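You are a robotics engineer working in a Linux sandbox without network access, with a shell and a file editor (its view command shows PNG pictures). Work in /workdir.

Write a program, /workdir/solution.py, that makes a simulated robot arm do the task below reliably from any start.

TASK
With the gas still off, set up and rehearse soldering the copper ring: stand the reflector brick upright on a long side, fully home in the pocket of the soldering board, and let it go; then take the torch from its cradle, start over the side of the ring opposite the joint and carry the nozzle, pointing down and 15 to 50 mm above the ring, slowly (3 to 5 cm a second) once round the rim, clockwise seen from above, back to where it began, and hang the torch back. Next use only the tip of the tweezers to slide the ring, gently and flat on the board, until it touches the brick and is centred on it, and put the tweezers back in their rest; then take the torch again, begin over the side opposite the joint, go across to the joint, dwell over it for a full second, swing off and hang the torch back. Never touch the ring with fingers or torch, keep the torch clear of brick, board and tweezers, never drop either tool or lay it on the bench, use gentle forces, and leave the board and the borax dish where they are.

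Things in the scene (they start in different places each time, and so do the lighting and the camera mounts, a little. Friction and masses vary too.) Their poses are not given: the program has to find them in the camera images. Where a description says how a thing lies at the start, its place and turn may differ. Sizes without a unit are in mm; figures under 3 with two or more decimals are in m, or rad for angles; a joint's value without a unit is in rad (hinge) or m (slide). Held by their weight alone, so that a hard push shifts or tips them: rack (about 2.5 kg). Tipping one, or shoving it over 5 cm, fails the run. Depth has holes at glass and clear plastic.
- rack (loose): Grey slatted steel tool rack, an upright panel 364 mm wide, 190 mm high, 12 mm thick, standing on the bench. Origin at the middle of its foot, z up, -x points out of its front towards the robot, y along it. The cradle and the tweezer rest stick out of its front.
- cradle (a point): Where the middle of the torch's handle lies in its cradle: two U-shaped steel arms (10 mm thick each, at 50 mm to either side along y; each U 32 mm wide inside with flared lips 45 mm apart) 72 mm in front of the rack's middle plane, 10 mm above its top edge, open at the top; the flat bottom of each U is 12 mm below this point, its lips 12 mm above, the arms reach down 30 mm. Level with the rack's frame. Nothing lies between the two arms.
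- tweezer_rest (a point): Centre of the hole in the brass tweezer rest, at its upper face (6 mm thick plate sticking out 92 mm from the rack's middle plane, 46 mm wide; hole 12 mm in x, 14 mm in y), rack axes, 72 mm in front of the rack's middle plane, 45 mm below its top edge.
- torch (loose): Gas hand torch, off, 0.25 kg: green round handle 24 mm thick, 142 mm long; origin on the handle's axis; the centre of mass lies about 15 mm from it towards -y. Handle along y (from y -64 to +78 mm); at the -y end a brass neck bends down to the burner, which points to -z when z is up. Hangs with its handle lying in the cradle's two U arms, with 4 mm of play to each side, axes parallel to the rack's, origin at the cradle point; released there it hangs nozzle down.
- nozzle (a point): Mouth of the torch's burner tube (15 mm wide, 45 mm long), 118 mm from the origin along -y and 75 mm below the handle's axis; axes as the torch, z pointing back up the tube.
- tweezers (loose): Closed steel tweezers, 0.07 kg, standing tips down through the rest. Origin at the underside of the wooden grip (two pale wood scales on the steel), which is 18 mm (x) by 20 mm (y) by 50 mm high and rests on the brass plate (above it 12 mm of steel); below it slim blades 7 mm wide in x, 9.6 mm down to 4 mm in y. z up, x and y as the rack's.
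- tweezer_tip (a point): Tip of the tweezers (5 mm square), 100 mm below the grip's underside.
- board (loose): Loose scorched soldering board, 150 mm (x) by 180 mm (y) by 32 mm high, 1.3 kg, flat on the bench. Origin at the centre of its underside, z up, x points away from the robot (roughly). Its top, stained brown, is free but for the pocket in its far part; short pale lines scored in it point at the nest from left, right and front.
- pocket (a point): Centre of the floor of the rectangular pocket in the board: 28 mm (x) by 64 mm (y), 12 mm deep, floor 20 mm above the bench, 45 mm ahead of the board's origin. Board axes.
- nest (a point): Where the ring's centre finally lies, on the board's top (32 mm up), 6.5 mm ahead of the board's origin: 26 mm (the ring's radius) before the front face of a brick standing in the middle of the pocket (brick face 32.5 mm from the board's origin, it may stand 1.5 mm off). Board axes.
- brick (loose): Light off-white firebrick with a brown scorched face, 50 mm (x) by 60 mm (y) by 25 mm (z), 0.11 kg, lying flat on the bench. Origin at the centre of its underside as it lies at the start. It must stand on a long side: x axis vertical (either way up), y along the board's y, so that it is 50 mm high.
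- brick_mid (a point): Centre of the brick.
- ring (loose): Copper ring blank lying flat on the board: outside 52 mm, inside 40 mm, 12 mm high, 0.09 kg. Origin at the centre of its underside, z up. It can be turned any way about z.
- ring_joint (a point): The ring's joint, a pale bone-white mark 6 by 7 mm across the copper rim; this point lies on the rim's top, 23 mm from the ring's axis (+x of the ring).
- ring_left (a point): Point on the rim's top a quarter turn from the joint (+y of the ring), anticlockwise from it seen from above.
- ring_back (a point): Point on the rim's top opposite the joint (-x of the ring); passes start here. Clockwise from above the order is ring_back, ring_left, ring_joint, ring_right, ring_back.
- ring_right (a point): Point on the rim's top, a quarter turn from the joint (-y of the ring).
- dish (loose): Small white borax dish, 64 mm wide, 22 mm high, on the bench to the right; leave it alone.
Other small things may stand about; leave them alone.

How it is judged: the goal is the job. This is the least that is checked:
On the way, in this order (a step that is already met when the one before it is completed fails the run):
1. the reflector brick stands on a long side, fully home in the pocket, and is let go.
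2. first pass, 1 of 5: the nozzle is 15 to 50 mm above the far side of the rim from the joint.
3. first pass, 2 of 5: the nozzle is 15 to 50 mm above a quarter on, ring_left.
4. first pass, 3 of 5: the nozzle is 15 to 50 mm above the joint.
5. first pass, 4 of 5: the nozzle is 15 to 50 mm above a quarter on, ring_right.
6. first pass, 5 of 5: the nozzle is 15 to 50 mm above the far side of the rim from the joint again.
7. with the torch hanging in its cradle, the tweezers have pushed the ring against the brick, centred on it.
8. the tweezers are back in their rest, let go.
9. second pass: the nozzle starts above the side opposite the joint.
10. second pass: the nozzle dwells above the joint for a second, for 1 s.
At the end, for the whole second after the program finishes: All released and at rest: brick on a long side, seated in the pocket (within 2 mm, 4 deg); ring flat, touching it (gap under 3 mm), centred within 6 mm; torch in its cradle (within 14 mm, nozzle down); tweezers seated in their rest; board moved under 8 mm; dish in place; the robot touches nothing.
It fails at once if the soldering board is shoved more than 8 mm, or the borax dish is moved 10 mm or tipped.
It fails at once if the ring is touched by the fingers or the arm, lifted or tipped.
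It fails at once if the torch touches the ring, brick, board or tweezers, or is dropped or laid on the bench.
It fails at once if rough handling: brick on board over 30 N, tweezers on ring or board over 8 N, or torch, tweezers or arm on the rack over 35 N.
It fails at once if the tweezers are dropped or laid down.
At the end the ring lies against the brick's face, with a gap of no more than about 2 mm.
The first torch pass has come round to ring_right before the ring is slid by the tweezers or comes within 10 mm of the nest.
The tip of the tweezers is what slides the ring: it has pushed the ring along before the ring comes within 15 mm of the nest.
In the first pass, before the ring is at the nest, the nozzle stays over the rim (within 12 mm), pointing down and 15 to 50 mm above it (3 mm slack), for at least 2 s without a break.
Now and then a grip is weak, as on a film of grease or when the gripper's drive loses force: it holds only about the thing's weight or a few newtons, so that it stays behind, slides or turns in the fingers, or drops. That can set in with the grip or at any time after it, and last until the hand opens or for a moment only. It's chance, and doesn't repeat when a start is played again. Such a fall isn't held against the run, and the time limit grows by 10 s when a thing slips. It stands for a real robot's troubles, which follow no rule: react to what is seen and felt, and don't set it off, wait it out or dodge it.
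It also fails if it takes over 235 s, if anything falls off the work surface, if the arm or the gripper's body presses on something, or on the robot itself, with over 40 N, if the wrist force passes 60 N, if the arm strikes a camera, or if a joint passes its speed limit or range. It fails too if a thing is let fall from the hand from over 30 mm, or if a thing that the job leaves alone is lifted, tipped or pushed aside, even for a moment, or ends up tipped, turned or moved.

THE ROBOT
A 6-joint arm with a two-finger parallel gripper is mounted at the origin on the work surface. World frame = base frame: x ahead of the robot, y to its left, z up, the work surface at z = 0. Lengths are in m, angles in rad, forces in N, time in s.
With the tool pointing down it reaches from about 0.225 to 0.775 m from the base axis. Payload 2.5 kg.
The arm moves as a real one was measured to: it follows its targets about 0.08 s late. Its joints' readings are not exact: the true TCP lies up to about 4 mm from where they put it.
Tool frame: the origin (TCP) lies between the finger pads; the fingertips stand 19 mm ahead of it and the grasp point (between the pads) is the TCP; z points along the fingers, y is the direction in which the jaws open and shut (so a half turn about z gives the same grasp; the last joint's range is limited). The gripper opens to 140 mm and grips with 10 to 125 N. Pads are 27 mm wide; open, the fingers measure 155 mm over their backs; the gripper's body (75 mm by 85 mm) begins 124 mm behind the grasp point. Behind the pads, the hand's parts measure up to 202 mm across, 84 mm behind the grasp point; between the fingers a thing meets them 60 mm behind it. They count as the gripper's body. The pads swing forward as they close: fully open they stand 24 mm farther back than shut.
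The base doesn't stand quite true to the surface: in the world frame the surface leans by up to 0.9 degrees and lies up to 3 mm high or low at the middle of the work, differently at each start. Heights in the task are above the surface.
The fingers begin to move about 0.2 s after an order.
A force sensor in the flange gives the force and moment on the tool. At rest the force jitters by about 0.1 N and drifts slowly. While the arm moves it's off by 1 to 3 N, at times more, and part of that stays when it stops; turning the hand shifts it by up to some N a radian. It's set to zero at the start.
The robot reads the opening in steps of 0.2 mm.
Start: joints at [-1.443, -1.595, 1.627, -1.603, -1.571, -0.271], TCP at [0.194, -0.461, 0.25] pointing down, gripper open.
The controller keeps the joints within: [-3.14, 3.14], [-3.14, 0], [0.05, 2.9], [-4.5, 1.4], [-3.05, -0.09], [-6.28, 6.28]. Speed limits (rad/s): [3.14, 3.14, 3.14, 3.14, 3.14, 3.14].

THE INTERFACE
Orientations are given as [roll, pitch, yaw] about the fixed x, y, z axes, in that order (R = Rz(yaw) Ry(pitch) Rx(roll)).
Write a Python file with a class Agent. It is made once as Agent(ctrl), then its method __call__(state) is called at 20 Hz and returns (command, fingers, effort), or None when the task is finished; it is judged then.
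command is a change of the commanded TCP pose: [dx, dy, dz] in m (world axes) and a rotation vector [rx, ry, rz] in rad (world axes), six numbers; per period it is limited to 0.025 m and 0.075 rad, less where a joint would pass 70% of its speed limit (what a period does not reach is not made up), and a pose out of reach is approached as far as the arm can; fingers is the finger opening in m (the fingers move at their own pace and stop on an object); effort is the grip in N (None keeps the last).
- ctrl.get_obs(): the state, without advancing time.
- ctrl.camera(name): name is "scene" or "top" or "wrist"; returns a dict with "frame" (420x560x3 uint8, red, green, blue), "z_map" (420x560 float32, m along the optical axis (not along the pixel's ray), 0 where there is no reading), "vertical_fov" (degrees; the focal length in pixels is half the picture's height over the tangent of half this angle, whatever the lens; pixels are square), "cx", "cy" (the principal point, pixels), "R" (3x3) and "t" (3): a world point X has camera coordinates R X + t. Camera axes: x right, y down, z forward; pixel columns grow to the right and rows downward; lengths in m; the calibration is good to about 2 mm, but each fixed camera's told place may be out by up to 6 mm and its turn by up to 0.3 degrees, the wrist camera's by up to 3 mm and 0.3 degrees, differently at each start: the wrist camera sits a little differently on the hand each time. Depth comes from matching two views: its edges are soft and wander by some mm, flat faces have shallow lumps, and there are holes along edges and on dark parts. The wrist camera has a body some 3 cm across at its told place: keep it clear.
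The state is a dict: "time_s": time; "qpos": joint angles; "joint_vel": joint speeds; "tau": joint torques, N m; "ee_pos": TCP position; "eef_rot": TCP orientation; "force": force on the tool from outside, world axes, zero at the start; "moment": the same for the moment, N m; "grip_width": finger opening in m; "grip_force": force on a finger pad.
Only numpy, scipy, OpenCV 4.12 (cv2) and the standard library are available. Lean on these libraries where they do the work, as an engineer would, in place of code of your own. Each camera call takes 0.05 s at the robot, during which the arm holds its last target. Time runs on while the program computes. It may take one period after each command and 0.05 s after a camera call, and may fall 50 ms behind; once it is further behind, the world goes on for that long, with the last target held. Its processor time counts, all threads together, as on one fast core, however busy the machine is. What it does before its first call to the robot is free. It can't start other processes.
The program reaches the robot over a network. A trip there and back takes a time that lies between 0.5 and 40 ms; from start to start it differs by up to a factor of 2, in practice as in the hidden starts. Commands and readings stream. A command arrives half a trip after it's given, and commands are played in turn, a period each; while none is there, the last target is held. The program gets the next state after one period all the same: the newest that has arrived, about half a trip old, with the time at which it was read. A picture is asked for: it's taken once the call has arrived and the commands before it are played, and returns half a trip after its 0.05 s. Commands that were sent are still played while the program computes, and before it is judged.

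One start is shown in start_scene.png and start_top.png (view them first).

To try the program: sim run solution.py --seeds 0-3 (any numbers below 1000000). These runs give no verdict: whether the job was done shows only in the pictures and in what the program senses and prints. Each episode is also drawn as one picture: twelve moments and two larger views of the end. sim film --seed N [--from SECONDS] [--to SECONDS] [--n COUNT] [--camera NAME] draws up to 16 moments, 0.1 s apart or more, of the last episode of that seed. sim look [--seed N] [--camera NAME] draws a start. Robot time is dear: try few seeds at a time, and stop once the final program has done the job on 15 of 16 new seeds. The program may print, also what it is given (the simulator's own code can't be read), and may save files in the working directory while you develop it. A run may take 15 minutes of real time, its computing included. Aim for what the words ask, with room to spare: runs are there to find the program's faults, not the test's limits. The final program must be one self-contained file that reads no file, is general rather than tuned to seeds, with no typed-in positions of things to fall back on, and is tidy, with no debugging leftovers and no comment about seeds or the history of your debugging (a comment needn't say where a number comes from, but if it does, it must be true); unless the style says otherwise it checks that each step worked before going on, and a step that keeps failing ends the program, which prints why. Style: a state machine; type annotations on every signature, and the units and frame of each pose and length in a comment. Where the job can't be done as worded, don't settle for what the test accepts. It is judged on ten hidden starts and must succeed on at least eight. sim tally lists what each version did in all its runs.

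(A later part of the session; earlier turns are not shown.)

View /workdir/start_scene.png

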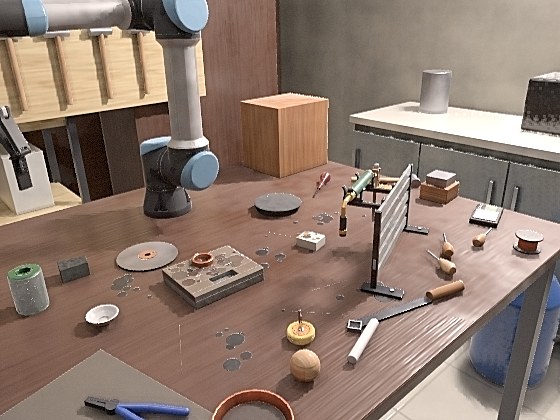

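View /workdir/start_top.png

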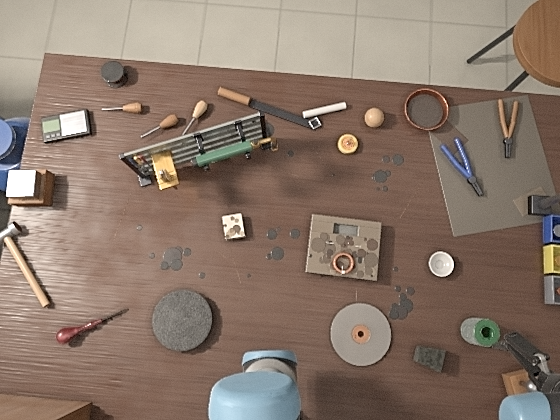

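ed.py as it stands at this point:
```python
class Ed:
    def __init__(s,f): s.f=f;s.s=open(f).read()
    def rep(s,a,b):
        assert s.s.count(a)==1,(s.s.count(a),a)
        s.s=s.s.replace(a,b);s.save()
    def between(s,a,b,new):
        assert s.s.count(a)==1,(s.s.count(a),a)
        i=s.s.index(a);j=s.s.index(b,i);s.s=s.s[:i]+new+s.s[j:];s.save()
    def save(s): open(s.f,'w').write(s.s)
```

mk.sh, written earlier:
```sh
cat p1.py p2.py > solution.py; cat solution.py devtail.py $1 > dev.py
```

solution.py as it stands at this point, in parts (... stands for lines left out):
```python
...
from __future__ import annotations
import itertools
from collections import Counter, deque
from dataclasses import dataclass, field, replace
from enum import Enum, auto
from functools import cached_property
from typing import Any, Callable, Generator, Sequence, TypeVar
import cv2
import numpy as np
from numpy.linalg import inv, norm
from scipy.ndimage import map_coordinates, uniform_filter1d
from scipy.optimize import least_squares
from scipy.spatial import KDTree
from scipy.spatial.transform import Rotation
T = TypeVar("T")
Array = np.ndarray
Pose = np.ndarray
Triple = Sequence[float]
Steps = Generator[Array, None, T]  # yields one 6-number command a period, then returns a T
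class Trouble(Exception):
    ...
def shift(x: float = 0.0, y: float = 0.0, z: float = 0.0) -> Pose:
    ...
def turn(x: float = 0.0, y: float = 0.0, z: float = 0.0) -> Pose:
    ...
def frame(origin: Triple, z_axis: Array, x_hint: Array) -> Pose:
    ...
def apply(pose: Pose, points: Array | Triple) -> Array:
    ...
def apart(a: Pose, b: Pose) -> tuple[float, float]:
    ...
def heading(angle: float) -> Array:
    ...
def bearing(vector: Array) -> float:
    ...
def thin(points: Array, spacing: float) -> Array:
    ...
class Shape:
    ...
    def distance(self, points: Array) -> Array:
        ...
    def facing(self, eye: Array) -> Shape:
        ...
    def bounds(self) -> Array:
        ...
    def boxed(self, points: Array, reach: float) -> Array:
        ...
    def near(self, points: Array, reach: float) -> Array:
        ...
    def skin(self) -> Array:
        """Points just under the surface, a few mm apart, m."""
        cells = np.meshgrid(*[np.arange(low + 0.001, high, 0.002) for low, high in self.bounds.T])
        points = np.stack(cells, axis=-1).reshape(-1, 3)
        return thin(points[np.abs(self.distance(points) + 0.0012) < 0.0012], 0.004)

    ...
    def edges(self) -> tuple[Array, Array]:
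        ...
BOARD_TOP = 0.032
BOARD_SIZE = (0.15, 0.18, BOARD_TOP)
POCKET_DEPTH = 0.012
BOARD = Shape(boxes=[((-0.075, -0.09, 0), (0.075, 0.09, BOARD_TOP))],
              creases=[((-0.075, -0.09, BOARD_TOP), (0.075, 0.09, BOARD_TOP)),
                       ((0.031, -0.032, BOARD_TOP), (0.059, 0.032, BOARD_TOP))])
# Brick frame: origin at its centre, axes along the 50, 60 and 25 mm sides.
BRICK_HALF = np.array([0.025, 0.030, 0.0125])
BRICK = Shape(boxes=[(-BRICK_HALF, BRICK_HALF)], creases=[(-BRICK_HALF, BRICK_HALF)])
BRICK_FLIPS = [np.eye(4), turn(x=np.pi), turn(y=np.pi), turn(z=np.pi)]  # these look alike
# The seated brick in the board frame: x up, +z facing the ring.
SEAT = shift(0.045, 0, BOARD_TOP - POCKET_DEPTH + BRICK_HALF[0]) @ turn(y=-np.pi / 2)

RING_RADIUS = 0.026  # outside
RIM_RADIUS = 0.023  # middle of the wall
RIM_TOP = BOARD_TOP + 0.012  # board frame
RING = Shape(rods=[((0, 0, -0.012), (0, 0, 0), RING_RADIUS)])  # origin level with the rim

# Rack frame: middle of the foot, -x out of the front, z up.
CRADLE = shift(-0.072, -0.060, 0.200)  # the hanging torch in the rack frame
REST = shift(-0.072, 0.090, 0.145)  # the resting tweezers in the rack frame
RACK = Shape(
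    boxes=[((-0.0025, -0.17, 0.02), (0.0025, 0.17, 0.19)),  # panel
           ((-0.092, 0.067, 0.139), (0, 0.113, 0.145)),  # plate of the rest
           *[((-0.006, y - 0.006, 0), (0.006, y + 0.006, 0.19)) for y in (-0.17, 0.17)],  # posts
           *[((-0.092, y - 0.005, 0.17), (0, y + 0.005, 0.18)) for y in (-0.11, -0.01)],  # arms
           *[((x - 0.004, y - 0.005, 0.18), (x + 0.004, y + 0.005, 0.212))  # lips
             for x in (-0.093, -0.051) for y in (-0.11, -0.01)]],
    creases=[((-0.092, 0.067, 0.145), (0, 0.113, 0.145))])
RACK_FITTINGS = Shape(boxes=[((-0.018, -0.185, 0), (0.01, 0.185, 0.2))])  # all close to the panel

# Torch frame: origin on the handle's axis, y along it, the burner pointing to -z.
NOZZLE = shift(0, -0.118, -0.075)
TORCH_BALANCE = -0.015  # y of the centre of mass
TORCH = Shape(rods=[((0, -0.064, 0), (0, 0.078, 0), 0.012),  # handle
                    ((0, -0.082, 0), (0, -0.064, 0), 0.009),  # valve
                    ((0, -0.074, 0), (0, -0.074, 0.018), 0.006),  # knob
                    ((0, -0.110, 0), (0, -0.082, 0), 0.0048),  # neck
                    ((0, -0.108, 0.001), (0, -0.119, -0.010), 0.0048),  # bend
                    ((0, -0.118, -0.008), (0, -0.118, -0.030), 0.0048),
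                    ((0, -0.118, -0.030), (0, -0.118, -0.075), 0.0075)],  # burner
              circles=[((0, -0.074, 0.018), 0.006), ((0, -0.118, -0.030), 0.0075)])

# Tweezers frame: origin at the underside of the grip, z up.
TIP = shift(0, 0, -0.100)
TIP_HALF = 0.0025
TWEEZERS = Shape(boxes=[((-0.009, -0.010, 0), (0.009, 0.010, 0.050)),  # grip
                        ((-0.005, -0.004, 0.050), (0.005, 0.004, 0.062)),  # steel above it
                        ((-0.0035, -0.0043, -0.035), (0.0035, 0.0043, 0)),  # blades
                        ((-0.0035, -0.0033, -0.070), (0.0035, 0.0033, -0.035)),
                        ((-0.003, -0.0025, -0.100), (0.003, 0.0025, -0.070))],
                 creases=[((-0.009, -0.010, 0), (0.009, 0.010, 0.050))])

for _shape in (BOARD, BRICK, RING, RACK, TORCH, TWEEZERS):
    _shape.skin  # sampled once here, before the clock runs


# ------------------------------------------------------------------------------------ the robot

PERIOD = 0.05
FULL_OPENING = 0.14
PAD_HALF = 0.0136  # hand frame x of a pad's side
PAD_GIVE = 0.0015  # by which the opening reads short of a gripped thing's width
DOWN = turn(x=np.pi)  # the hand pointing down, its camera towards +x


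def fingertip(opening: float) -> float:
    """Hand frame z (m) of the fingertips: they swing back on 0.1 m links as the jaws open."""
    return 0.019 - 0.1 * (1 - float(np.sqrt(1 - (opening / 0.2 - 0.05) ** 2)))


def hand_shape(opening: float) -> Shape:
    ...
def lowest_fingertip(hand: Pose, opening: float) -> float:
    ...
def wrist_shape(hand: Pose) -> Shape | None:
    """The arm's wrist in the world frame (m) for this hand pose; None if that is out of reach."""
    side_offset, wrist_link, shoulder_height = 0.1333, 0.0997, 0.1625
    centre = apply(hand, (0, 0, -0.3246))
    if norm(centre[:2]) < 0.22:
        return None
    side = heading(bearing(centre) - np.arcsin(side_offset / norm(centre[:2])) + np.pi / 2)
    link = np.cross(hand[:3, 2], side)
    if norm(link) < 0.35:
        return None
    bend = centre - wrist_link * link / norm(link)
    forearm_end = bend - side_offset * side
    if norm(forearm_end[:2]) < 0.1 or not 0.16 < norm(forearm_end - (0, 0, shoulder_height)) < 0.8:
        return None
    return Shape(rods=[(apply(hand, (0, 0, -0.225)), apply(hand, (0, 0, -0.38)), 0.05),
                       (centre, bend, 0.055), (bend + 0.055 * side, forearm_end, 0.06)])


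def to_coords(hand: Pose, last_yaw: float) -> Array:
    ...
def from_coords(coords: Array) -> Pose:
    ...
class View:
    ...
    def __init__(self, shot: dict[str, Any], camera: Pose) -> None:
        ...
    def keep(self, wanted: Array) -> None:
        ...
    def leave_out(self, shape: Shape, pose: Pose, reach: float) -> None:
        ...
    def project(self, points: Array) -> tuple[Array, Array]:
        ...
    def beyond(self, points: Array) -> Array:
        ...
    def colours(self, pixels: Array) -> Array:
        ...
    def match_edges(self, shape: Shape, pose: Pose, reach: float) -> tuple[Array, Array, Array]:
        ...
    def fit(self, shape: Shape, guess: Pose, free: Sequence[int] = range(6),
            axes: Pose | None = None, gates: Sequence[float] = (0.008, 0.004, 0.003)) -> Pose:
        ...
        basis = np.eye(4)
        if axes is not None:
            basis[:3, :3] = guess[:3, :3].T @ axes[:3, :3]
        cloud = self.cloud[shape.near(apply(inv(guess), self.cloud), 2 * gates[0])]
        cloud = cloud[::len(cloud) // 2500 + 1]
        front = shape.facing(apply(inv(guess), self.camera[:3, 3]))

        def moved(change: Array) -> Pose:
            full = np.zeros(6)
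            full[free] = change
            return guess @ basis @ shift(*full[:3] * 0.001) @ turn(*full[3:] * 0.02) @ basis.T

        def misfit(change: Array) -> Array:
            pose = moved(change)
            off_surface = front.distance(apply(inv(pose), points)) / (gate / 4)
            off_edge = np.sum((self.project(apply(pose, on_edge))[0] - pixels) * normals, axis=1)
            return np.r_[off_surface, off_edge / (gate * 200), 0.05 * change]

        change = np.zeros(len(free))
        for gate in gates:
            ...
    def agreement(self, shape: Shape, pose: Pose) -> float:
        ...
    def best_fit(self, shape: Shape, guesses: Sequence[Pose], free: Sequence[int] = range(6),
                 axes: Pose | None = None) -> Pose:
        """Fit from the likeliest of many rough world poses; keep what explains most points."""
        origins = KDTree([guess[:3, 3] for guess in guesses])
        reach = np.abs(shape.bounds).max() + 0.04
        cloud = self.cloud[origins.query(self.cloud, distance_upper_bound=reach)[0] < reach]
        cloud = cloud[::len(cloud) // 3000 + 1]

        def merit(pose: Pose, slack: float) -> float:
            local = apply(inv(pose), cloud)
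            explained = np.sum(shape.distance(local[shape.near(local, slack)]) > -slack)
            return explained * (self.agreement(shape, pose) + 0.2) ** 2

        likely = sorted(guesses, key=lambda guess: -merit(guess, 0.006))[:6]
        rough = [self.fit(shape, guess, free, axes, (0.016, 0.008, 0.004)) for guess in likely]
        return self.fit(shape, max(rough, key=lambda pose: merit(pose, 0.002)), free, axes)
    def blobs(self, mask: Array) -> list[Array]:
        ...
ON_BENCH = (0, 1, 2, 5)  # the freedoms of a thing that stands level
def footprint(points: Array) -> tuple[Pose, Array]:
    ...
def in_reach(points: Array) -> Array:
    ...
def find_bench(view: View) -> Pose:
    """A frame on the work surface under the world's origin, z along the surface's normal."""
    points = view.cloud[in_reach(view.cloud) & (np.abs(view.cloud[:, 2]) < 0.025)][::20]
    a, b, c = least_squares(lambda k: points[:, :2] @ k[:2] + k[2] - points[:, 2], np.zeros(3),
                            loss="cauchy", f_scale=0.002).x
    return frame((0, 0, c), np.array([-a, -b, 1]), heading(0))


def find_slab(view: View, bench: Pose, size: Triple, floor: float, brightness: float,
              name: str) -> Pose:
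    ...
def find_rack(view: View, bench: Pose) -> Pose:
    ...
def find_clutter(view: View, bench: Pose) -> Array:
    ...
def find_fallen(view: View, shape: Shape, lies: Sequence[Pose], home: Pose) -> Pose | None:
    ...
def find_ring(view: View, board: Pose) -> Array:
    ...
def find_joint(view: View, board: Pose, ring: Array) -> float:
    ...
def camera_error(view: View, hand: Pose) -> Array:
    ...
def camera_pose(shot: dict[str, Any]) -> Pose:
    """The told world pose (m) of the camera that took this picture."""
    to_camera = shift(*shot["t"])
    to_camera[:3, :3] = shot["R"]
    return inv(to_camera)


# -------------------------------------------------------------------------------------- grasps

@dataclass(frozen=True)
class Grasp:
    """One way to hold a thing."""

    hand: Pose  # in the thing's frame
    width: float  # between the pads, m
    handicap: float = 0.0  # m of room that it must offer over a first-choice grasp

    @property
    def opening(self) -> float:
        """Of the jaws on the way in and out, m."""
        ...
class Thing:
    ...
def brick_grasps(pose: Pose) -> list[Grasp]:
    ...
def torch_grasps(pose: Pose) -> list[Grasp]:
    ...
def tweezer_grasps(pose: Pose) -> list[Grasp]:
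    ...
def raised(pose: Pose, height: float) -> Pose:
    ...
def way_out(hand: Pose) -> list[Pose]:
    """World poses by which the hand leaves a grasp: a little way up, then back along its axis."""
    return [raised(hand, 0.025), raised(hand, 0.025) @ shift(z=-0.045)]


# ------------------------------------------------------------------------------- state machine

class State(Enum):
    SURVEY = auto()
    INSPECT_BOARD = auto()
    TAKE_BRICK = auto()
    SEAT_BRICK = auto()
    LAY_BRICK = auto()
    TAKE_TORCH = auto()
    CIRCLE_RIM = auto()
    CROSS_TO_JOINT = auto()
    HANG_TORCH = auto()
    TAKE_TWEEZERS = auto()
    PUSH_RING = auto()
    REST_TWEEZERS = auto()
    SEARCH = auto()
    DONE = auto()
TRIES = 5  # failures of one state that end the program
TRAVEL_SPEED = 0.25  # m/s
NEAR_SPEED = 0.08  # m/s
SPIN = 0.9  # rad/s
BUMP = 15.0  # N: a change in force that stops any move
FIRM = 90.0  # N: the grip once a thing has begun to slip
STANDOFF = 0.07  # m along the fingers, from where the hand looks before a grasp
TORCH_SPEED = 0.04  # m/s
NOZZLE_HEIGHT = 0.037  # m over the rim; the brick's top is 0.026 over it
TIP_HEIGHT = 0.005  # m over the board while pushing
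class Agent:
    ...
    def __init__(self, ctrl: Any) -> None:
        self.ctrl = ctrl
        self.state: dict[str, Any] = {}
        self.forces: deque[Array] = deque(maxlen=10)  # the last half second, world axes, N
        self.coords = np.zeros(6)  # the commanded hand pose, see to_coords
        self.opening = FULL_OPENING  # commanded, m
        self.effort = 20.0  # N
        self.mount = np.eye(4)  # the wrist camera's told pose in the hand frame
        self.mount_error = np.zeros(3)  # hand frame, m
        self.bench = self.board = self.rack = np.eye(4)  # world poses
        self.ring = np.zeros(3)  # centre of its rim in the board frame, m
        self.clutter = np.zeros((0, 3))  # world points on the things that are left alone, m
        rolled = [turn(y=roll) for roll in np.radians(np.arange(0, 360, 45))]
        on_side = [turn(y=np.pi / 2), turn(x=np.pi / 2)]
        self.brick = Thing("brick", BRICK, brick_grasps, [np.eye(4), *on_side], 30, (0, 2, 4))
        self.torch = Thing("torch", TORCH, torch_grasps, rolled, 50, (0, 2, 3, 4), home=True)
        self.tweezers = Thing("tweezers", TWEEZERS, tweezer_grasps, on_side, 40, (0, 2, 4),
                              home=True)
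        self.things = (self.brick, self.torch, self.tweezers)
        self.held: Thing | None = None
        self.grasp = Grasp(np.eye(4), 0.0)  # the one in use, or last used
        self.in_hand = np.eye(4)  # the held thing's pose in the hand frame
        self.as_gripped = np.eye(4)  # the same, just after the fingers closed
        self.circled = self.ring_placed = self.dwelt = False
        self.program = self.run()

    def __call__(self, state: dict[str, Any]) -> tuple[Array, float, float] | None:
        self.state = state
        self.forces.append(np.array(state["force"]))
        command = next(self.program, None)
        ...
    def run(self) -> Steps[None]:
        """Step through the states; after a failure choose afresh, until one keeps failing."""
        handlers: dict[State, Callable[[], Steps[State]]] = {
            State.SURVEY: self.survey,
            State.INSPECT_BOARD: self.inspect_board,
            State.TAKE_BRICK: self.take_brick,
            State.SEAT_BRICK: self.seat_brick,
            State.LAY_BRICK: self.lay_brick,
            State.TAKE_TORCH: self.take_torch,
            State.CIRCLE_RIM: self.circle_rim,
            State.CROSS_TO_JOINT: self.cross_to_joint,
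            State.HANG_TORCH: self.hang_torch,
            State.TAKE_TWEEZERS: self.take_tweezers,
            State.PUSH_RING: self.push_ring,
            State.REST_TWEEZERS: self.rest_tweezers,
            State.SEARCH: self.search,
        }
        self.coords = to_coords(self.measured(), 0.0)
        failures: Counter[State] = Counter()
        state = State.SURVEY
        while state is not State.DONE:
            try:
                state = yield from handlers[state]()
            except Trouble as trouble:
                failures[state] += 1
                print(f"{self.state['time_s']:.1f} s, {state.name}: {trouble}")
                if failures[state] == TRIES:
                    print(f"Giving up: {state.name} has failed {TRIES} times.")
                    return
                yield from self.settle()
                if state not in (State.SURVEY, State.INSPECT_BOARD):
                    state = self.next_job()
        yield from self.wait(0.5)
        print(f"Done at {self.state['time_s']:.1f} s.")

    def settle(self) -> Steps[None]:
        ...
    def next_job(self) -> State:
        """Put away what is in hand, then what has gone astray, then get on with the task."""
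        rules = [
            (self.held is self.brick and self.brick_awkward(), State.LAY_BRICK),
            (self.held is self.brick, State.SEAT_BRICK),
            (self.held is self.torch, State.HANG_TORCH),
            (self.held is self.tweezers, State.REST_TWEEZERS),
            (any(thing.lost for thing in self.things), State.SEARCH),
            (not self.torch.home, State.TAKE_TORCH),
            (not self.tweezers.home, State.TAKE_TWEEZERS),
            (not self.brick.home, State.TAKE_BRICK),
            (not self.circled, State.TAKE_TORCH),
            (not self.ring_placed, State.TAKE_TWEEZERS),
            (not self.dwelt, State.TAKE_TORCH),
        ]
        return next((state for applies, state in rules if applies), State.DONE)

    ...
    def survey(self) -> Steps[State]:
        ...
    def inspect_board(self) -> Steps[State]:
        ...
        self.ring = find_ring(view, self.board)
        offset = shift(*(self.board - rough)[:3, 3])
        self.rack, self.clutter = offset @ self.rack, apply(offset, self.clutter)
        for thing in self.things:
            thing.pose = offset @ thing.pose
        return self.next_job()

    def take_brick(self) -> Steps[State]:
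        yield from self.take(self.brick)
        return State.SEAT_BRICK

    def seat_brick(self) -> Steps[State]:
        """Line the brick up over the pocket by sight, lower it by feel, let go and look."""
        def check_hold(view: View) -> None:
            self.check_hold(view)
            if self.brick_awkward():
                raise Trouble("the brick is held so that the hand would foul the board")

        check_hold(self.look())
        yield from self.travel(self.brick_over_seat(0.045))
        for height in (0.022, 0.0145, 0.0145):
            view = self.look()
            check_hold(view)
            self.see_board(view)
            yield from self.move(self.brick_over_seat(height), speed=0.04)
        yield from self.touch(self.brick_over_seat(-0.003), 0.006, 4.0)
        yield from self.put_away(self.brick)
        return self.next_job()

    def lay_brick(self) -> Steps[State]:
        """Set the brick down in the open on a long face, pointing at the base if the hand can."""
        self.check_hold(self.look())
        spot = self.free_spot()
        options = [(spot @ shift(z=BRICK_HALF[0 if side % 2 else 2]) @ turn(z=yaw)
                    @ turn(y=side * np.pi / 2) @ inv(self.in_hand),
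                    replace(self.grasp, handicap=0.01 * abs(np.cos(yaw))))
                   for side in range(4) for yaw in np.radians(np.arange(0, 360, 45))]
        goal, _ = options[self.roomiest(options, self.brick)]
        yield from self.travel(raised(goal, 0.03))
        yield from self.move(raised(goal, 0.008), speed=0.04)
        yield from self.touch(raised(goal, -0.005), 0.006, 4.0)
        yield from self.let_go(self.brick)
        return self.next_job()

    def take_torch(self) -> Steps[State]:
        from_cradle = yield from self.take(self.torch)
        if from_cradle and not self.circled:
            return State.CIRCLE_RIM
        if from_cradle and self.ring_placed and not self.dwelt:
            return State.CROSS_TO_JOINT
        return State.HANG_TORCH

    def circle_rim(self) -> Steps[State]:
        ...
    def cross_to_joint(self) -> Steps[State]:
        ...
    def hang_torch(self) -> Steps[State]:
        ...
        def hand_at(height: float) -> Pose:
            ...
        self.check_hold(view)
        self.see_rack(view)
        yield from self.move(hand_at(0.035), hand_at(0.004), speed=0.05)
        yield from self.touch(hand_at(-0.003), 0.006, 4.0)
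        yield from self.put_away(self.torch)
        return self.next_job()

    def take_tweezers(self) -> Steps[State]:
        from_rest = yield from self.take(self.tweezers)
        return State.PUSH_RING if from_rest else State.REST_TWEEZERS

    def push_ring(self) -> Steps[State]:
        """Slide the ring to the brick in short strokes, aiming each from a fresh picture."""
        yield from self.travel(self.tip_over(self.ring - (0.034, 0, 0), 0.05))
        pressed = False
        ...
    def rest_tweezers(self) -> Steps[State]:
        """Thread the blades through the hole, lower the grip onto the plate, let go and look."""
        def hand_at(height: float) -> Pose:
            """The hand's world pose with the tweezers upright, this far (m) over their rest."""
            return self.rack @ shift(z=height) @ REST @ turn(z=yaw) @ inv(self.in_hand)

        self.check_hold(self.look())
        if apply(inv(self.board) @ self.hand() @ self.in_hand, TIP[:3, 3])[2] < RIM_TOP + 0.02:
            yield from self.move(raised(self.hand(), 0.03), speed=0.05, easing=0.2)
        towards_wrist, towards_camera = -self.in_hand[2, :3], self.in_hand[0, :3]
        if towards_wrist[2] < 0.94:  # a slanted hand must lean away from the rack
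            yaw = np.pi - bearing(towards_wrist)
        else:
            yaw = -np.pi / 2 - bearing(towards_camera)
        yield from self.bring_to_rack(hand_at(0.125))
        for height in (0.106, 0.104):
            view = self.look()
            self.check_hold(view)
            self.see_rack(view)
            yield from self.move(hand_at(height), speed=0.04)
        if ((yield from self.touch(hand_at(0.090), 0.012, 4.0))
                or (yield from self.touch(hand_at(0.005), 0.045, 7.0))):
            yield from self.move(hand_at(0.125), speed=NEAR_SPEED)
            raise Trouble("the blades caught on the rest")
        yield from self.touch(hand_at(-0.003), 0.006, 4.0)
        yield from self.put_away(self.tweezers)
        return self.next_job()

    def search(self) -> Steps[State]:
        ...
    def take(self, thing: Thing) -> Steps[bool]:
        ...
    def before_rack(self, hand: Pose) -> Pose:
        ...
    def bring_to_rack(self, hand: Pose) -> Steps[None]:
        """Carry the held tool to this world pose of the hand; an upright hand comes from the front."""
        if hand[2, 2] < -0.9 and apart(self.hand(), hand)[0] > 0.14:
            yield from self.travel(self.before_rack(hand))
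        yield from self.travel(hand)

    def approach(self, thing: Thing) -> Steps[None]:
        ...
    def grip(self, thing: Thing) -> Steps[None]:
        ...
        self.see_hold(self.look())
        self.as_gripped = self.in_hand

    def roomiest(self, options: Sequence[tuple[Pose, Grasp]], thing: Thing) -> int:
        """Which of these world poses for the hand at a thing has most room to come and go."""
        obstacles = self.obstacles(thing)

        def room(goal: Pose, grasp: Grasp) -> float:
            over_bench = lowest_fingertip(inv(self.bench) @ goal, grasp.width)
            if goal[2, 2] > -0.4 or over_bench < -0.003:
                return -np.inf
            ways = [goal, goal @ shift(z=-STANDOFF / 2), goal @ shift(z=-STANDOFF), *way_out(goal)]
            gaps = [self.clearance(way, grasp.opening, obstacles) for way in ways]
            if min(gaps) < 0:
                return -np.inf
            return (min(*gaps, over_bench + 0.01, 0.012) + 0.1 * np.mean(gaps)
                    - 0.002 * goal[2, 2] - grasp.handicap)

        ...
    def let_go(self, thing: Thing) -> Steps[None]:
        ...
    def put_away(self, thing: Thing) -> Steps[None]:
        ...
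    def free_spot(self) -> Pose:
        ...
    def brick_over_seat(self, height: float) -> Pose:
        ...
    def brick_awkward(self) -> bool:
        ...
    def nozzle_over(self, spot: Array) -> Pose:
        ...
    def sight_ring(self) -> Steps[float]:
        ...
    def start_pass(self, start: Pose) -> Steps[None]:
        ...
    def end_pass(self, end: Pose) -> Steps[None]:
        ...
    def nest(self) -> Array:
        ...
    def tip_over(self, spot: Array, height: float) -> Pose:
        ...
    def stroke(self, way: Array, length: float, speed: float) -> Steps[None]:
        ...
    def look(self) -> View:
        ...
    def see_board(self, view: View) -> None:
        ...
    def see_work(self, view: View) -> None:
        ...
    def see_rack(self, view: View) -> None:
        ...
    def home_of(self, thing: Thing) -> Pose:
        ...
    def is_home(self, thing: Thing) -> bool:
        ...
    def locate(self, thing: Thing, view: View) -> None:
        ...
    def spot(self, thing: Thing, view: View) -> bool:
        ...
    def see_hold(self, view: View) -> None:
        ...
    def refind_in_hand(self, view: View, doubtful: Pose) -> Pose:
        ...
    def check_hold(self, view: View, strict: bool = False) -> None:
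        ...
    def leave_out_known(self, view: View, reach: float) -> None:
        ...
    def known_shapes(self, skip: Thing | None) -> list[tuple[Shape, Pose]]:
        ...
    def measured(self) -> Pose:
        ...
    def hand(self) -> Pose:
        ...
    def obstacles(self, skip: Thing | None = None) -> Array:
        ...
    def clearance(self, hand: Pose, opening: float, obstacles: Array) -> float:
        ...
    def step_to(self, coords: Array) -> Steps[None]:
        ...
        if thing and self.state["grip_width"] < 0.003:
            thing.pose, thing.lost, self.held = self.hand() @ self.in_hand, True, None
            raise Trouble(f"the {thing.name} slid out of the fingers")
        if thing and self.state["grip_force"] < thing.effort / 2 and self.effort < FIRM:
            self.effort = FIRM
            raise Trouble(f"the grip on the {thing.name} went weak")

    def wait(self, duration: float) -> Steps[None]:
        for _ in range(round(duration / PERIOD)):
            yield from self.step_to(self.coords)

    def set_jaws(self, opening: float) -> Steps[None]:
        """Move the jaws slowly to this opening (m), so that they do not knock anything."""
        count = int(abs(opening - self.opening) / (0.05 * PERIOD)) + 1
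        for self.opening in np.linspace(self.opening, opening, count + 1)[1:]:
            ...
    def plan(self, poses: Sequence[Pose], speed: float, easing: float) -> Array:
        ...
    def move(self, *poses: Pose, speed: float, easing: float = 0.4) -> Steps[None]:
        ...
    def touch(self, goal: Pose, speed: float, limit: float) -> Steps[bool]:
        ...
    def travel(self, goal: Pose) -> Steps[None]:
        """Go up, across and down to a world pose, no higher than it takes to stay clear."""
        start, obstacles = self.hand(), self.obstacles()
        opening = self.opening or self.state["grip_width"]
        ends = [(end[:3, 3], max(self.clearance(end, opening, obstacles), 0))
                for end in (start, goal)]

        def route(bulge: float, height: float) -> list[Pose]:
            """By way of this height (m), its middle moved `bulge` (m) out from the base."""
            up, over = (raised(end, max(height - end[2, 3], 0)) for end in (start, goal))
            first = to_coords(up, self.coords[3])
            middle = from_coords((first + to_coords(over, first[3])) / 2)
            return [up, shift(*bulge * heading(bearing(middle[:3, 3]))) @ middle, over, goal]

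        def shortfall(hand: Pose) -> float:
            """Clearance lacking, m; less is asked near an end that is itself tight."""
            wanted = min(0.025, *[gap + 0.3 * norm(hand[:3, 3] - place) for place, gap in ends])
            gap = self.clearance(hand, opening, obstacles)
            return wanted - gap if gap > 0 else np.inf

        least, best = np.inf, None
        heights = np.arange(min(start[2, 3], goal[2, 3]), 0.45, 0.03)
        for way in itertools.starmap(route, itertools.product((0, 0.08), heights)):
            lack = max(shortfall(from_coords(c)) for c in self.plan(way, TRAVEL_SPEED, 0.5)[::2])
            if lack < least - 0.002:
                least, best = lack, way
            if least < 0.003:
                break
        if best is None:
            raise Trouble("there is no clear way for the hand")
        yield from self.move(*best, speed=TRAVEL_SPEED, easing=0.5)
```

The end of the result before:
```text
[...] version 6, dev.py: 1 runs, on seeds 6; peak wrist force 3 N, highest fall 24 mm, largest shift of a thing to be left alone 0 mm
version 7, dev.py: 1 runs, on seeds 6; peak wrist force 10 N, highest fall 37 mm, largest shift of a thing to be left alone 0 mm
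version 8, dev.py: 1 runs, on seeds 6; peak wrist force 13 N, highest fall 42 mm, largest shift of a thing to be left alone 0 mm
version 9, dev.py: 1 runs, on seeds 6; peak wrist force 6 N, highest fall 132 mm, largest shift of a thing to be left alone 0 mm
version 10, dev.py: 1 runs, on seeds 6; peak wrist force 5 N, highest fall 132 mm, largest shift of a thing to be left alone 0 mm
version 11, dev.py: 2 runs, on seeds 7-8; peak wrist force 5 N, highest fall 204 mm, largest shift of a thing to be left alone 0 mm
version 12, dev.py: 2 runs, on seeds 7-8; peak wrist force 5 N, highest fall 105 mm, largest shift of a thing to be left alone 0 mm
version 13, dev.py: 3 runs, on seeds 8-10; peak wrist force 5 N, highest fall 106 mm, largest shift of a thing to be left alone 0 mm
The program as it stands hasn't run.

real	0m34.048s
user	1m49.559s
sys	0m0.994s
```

```bash
cd /workdir && cp p2.py p2_bak.py && python3 - <<'E'
from ed import *
e=Ed('p2.py')
e.between('        def route(bulge: float, height: float)','        def shortfall','''        def route(back: float, bulge: float, height: float) -> list[Pose]:
            """By way of this height (m), its middle moved `bulge` (m) out from the base.

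            It begins by going `back` (m) from the rack, to get out from under what hangs there.
            """
            out = shift(*-back * self.rack[:3, 0]) @ start
            up, over = (raised(end, max(height - end[2, 3], 0)) for end in (out, goal))
            first = to_coords(up, self.coords[3])
            middle = from_coords((first + to_coords(over, first[3])) / 2)
            return [out, up, shift(*bulge * heading(bearing(middle[:3, 3]))) @ middle, over, goal]

''')
e.rep('''        for way in itertools.starmap(route, itertools.product((0, 0.08), heights)):
            lack''','''        for detour, height in itertools.product(((0, 0), (0, 0.08), (0.08, 0)), heights):
            way = route(*detour, height)
            lack''')
E
sh mk.sh; python3 mock.py 0 60 torch | tail -14; cat t7.py
```

```text
[("[('torch', 0.0)]", 46), ("[('torch', 0.008)]", 5), ("[('torch', 0.012)]", 4), ("[('torch', 0.005)]", 4), ("[('torch', 0.003)]", 1)]
gave up 1 of 60
2 24 0.0015 8.1 [('torch', 0.0, 0)] Done at 24.4 s. 
9 19 0.0035 16.2 [('torch', 0.008, 23)] Done at 18.7 s. 
25 21 -0.0002 18.9 [('torch', 0.008, 23)] Done at 21.0 s. 
37 18 -0.0002 15.6 [('torch', 0.008, 23)] Done at 17.9 s. 
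41 11 0.0093 4.2 [('torch', 0.0, 0)] 9.3 s, HANG_TORCH: there is no clear way for the hand GAVEUP
59 18 0.0035 15.6 [('torch', 0.008, 23)] Done at 18.2 s. 
t [11. 20. 25.] gap [-0.0002  0.0054  0.012 ] yaw 3.4 q1v 0.8
from mock import *
import viz
def tr(s,goal):
    try: yield from Agent.travel(s,goal)
    except Trouble:
        ob=s.obstacles();sys.stderr.write(str((s.coords.round(2),to_coords(goal,s.coords[3]).round(2),s.clearance(s.hand(),.02,ob),s.clearance(goal,.02,ob)))+'\n');raise SystemExit
M.travel=tr
for k in map(int,sys.argv[2:]):
    try: run(k,fall(sys.argv[1]))
    except SystemExit: pass
```

```bash
cd /workdir && python3 - <<'E'
from ed import *
e=Ed('p1.py')
e.rep('''for _shape in (BOARD, BRICK, RING, RACK, TORCH, TWEEZERS):
    _shape.skin  # sampled once here, before the clock runs

''','')
e.rep('''        def moved(change: Array) -> Pose:
            full''','''        def moved(change: Array) -> Pose:
            """The guess changed in its free directions, in units of 1 mm and 0.02 rad."""
            full''')
e.rep('''        def misfit(change: Array) -> Array:
''','''        def misfit(change: Array) -> Array:
            """Depth and edge residuals, scaled by the gate, and a weak pull to the guess."""
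''')
e.rep('''        def merit(pose: Pose, slack: float) -> float:
''','''        def merit(pose: Pose, slack: float) -> float:
            """Points within `slack` (m) of the shape at this world pose, weighted by agreement."""
''')
e.rep('''PERIOD = 0.05
FULL_OPENING = 0.14
PAD_HALF = 0.0136  # hand frame x of a pad's side
PAD_GIVE = 0.0015  # by which the opening reads short of a gripped thing's width
DOWN = turn(x=np.pi)  # the hand pointing down, its camera towards +x
''','''PERIOD = 0.05  # s
FULL_OPENING = 0.14  # m
PAD_HALF = 0.0136  # m, hand frame x of a pad's side
PAD_GIVE = 0.0015  # m by which the opening reads short of a gripped thing's width
DOWN = turn(x=np.pi)  # the hand pointing along -z of its parent frame, its camera towards +x
''')
e.rep('''    side_offset, wrist_link, shoulder_height = 0.1333, 0.0997, 0.1625
''','''    side_offset, wrist_link, shoulder_height = 0.1333, 0.0997, 0.1625  # m
''')
e.rep('''RING_RADIUS = 0.026  # outside''','''# Ring frame: origin on its axis, level with the rim's top.
RING_RADIUS = 0.026  # outside''')
e.rep('''RING_RADIUS)])  # origin level with the rim''','''RING_RADIUS)])''')
e.rep('''NOZZLE = shift(0, -0.118, -0.075)
''','''NOZZLE = shift(0, -0.118, -0.075)  # the burner's mouth in the torch frame
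''')
e.rep('''TIP = shift(0, 0, -0.100)
TIP_HALF = 0.0025
''','''TIP = shift(0, 0, -0.100)  # the tip in the tweezers frame
TIP_HALF = 0.0025  # half its width
''')
e.rep('''        """Points just under the surface, a few mm apart, m."""''','''        """Points (m, own frame) just under the surface, a few mm apart."""''')
e.rep('''    """A frame on the work surface under the world's origin, z along the surface's normal."""''','''    """World pose of a frame on the work surface under the base, z along the surface's normal."""''')

e=Ed('p2.py')
e.rep('''        self.circled = self.ring_placed = self.dwelt = False
        self.program = self.run()

    def __call__(self, state: dict[str, Any]) -> tuple[Array, float, float] | None:
''','''        self.circled = self.ring_placed = self.dwelt = False
        self.obstacles()  # samples every shape's surface now, before the clock runs
        self.program = self.run()

    def __call__(self, state: dict[str, Any]) -> tuple[Array, float, float] | None:
        """One period's move (m and rad, world axes), opening (m) and effort (N); None when over."""
''')
e.rep('''        print(f"Done at {self.state['time_s']:.1f} s.")
''','''        gap, off_centre, _ = 1000 * (self.nest() - self.ring)
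        print(f"Done at {self.state['time_s']:.1f} s. The ring was last seen {gap:.1f} mm from "
              f"the brick and {abs(off_centre):.1f} mm off its centre.")
''')
e.rep('''    def take_brick(self) -> Steps[State]:
''','''    def take_brick(self) -> Steps[State]:
        """Pick the brick up from wherever it lies."""
''')
e.rep('''        def check_hold(view: View) -> None:
            self.check_hold(view)
''','''        def check_seatable(view: View) -> None:
            """Fail if the brick, as it now sits in the hand, cannot go into the pocket."""
            self.check_hold(view)
''')
e.rep('''        check_hold(self.look())
        yield from self.travel(self.brick_over_seat(0.045))
        for height in (0.022, 0.0145, 0.0145):
            view = self.look()
            check_hold(view)
''','''        check_seatable(self.look())
        yield from self.travel(self.brick_over_seat(0.045))
        for height in (0.022, 0.0145, 0.0145):  # m over the pocket's floor
            view = self.look()
            check_seatable(view)
''')
e.rep('''    def take_torch(self) -> Steps[State]:
''','''    def take_torch(self) -> Steps[State]:
        """Take the torch for the pass that is due; one that had fallen is hung up first."""
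''')
e.rep('''    def take_tweezers(self) -> Steps[State]:
''','''    def take_tweezers(self) -> Steps[State]:
        """Take the tweezers to push with; if they had fallen they go to their rest first."""
''')
e.rep('''        for height in (0.106, 0.104):
''','''        for height in (0.106, 0.104):  # m over the rest: the tip just short of the hole
''')
e.rep('''        """Carry the held tool to this world pose of the hand; an upright hand comes from the front."""''','''        """Carry the held tool to this world pose of the hand, from the front if it is upright."""''')
e.rep('''        def room(goal: Pose, grasp: Grasp) -> float:
''','''        def room(goal: Pose, grasp: Grasp) -> float:
            """Clearance (m) about this world pose of the hand, less the grasp's handicap."""
''')
e.rep('''    def wait(self, duration: float) -> Steps[None]:
''','''    def wait(self, duration: float) -> Steps[None]:
        """Hold still for `duration`, s."""
''')
e.rep('''class State(Enum):
''','''class State(Enum):
    """The steps of the job. LAY_BRICK and SEARCH only come up when something is in the way or lost."""

''')
e.rep('''    """The steps of the job. LAY_BRICK and SEARCH only come up when something is in the way or lost."""''','''    """The steps of the job; LAY_BRICK and SEARCH are only for setting things right."""''')
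e.rep('''    hand: Pose  # in the thing's frame
''','''    hand: Pose  # in the thing's frame, m
''')
e.rep('''        """Put away what is in hand, then''','''        """Put away what is in hand, then''')
E
sh mk.sh; awk 'length>100{print FILENAME": "FNR}' solution.py; python3 -m pyflakes solution.py 2>&1 | head; python3 - <<'E'
import ast
src=open('/workdir/solution.py').read();t=ast.parse(src)
for n in ast.walk(t):
    if isinstance(n,ast.FunctionDef):
        miss=[a.arg for a in n.args.args+([n.args.vararg] if n.args.vararg else []) if a.annotation is None and a.arg!='self']
        if miss or n.returns is None or not ast.get_docstring(n): print(n.name,miss,bool(ast.get_docstring(n)))
import re
names=set(re.findall(r'^([A-Z_]+) =',src,re.M))|{n.name for n in ast.walk(t) if isinstance(n,(ast.FunctionDef,ast.ClassDef))}|{a.asname or a.name for n in ast.walk(t) if isinstance(n,(ast.Import,ast.ImportFrom)) for a in n.names}
print([n for n in names if len(re.findall(r'\b'+n+r'\b',src))<2])
E
python3 mock.py 0 60 | tail
```

```text
__init__ [] False
__init__ [] False
['__call__', 'annotations', 'Agent']
[("[('brick', 0.0), ('torch', 0.0), ('tweezers', 0.0)]", 58), ("[('brick', 0.01), ('brick', 0.009), ('brick', 0.0)]", 1), ("[('brick', 0.009), ('brick', 0.0), ('torch', 0.0)]", 1)]
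gave up 0 of 60
28 143 0.0091 118.8 [('brick', 0.01, 29), ('brick', 0.009, 0)] 12.4 s, SEAT_BRICK: the brick is held so that the hand would foul the board 
52 121 0.0091 96.9 [('brick', 0.009, 0), ('brick', 0.0, 45)] 9.6 s, SEAT_BRICK: the brick is held so that the hand would foul the board 
t [101. 106. 143.] gap [0.0091 0.0091 0.0091] yaw 3.2 q1v 1.0
```

```bash
cd /workdir && rm -f data/shot_*; time sim run solution.py --seeds 10; sim run --help | head -30
```

```text
seed 10: ran (135.69 s, 2.31 s of it while the program computed)
  peaks (forces smoothed over 0.04 s; joint_speed as a share of its limit): {'wrist_N': 5.73, 'joint_speed': 0.44}
  printed:
    12.4 s, SEAT_BRICK: the brick is held so that the hand would foul the board
    Done at 134.4 s. The ring was last seen -0.6 mm from the brick and 2.5 mm off its centre.
seed 10 drawn, picture: /workdir/pics/film_28_10.png
1 run
usage: sim run [-h] [--seeds SEEDS] [--film] program

positional arguments:
  program

options:
  -h, --help     show this help message and exit
  --seeds SEEDS
  --film

real	3m37.117s
user	0m0.032s
sys	0m0.009s
```

View /workdir/pics/film_28_10.png

```bash
cd /workdir && sim film --seed 10 --from 4 --to 36 --n 16
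```

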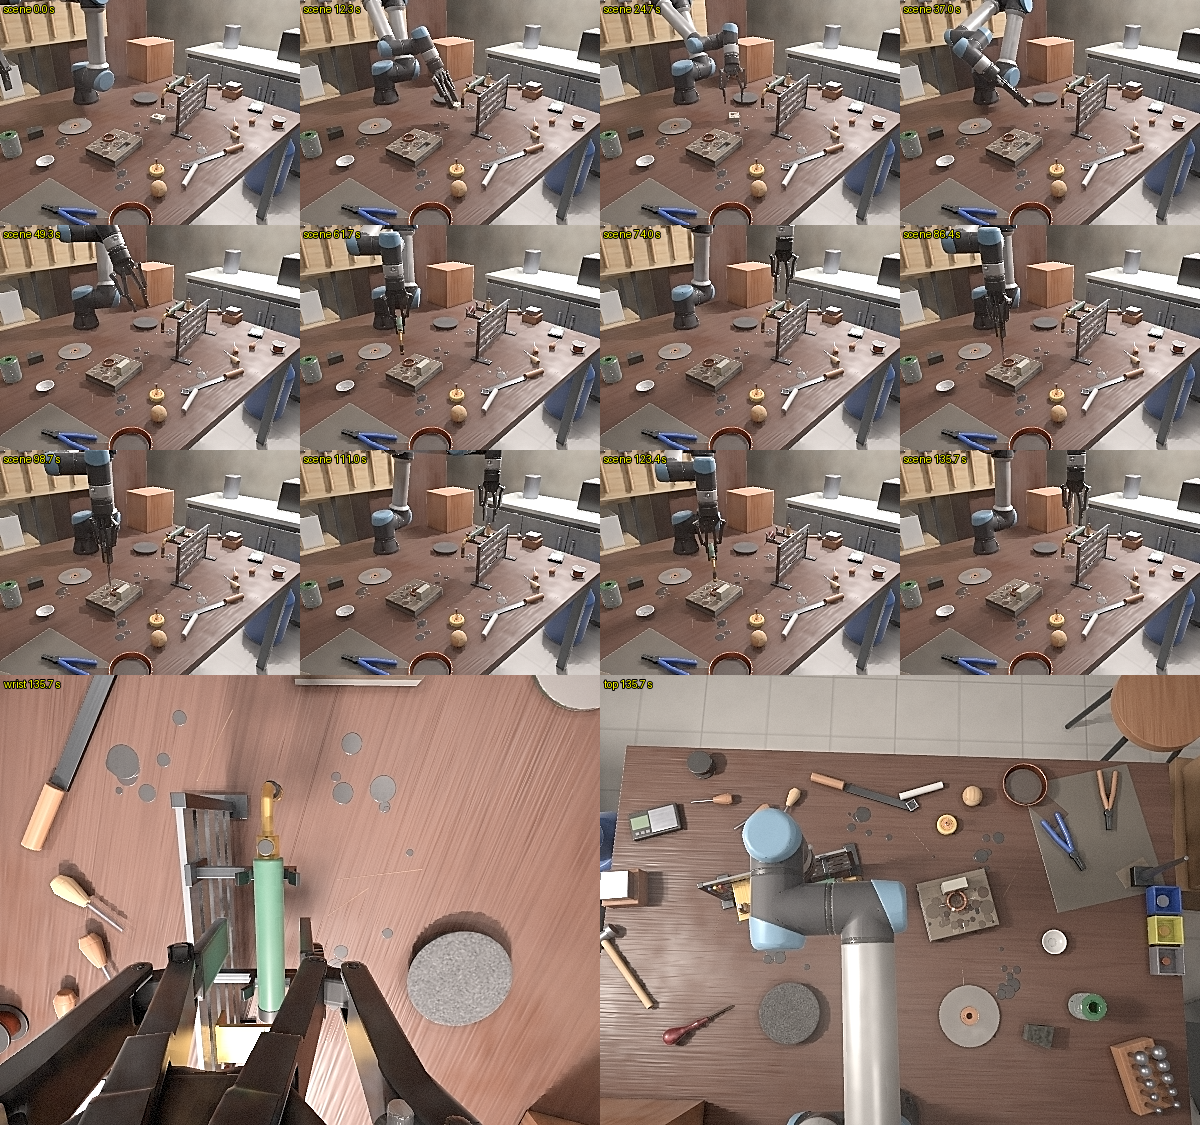

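```text
picture: /workdir/pics/part_2_10.png
```

View /workdir/pics/part_2_10.png

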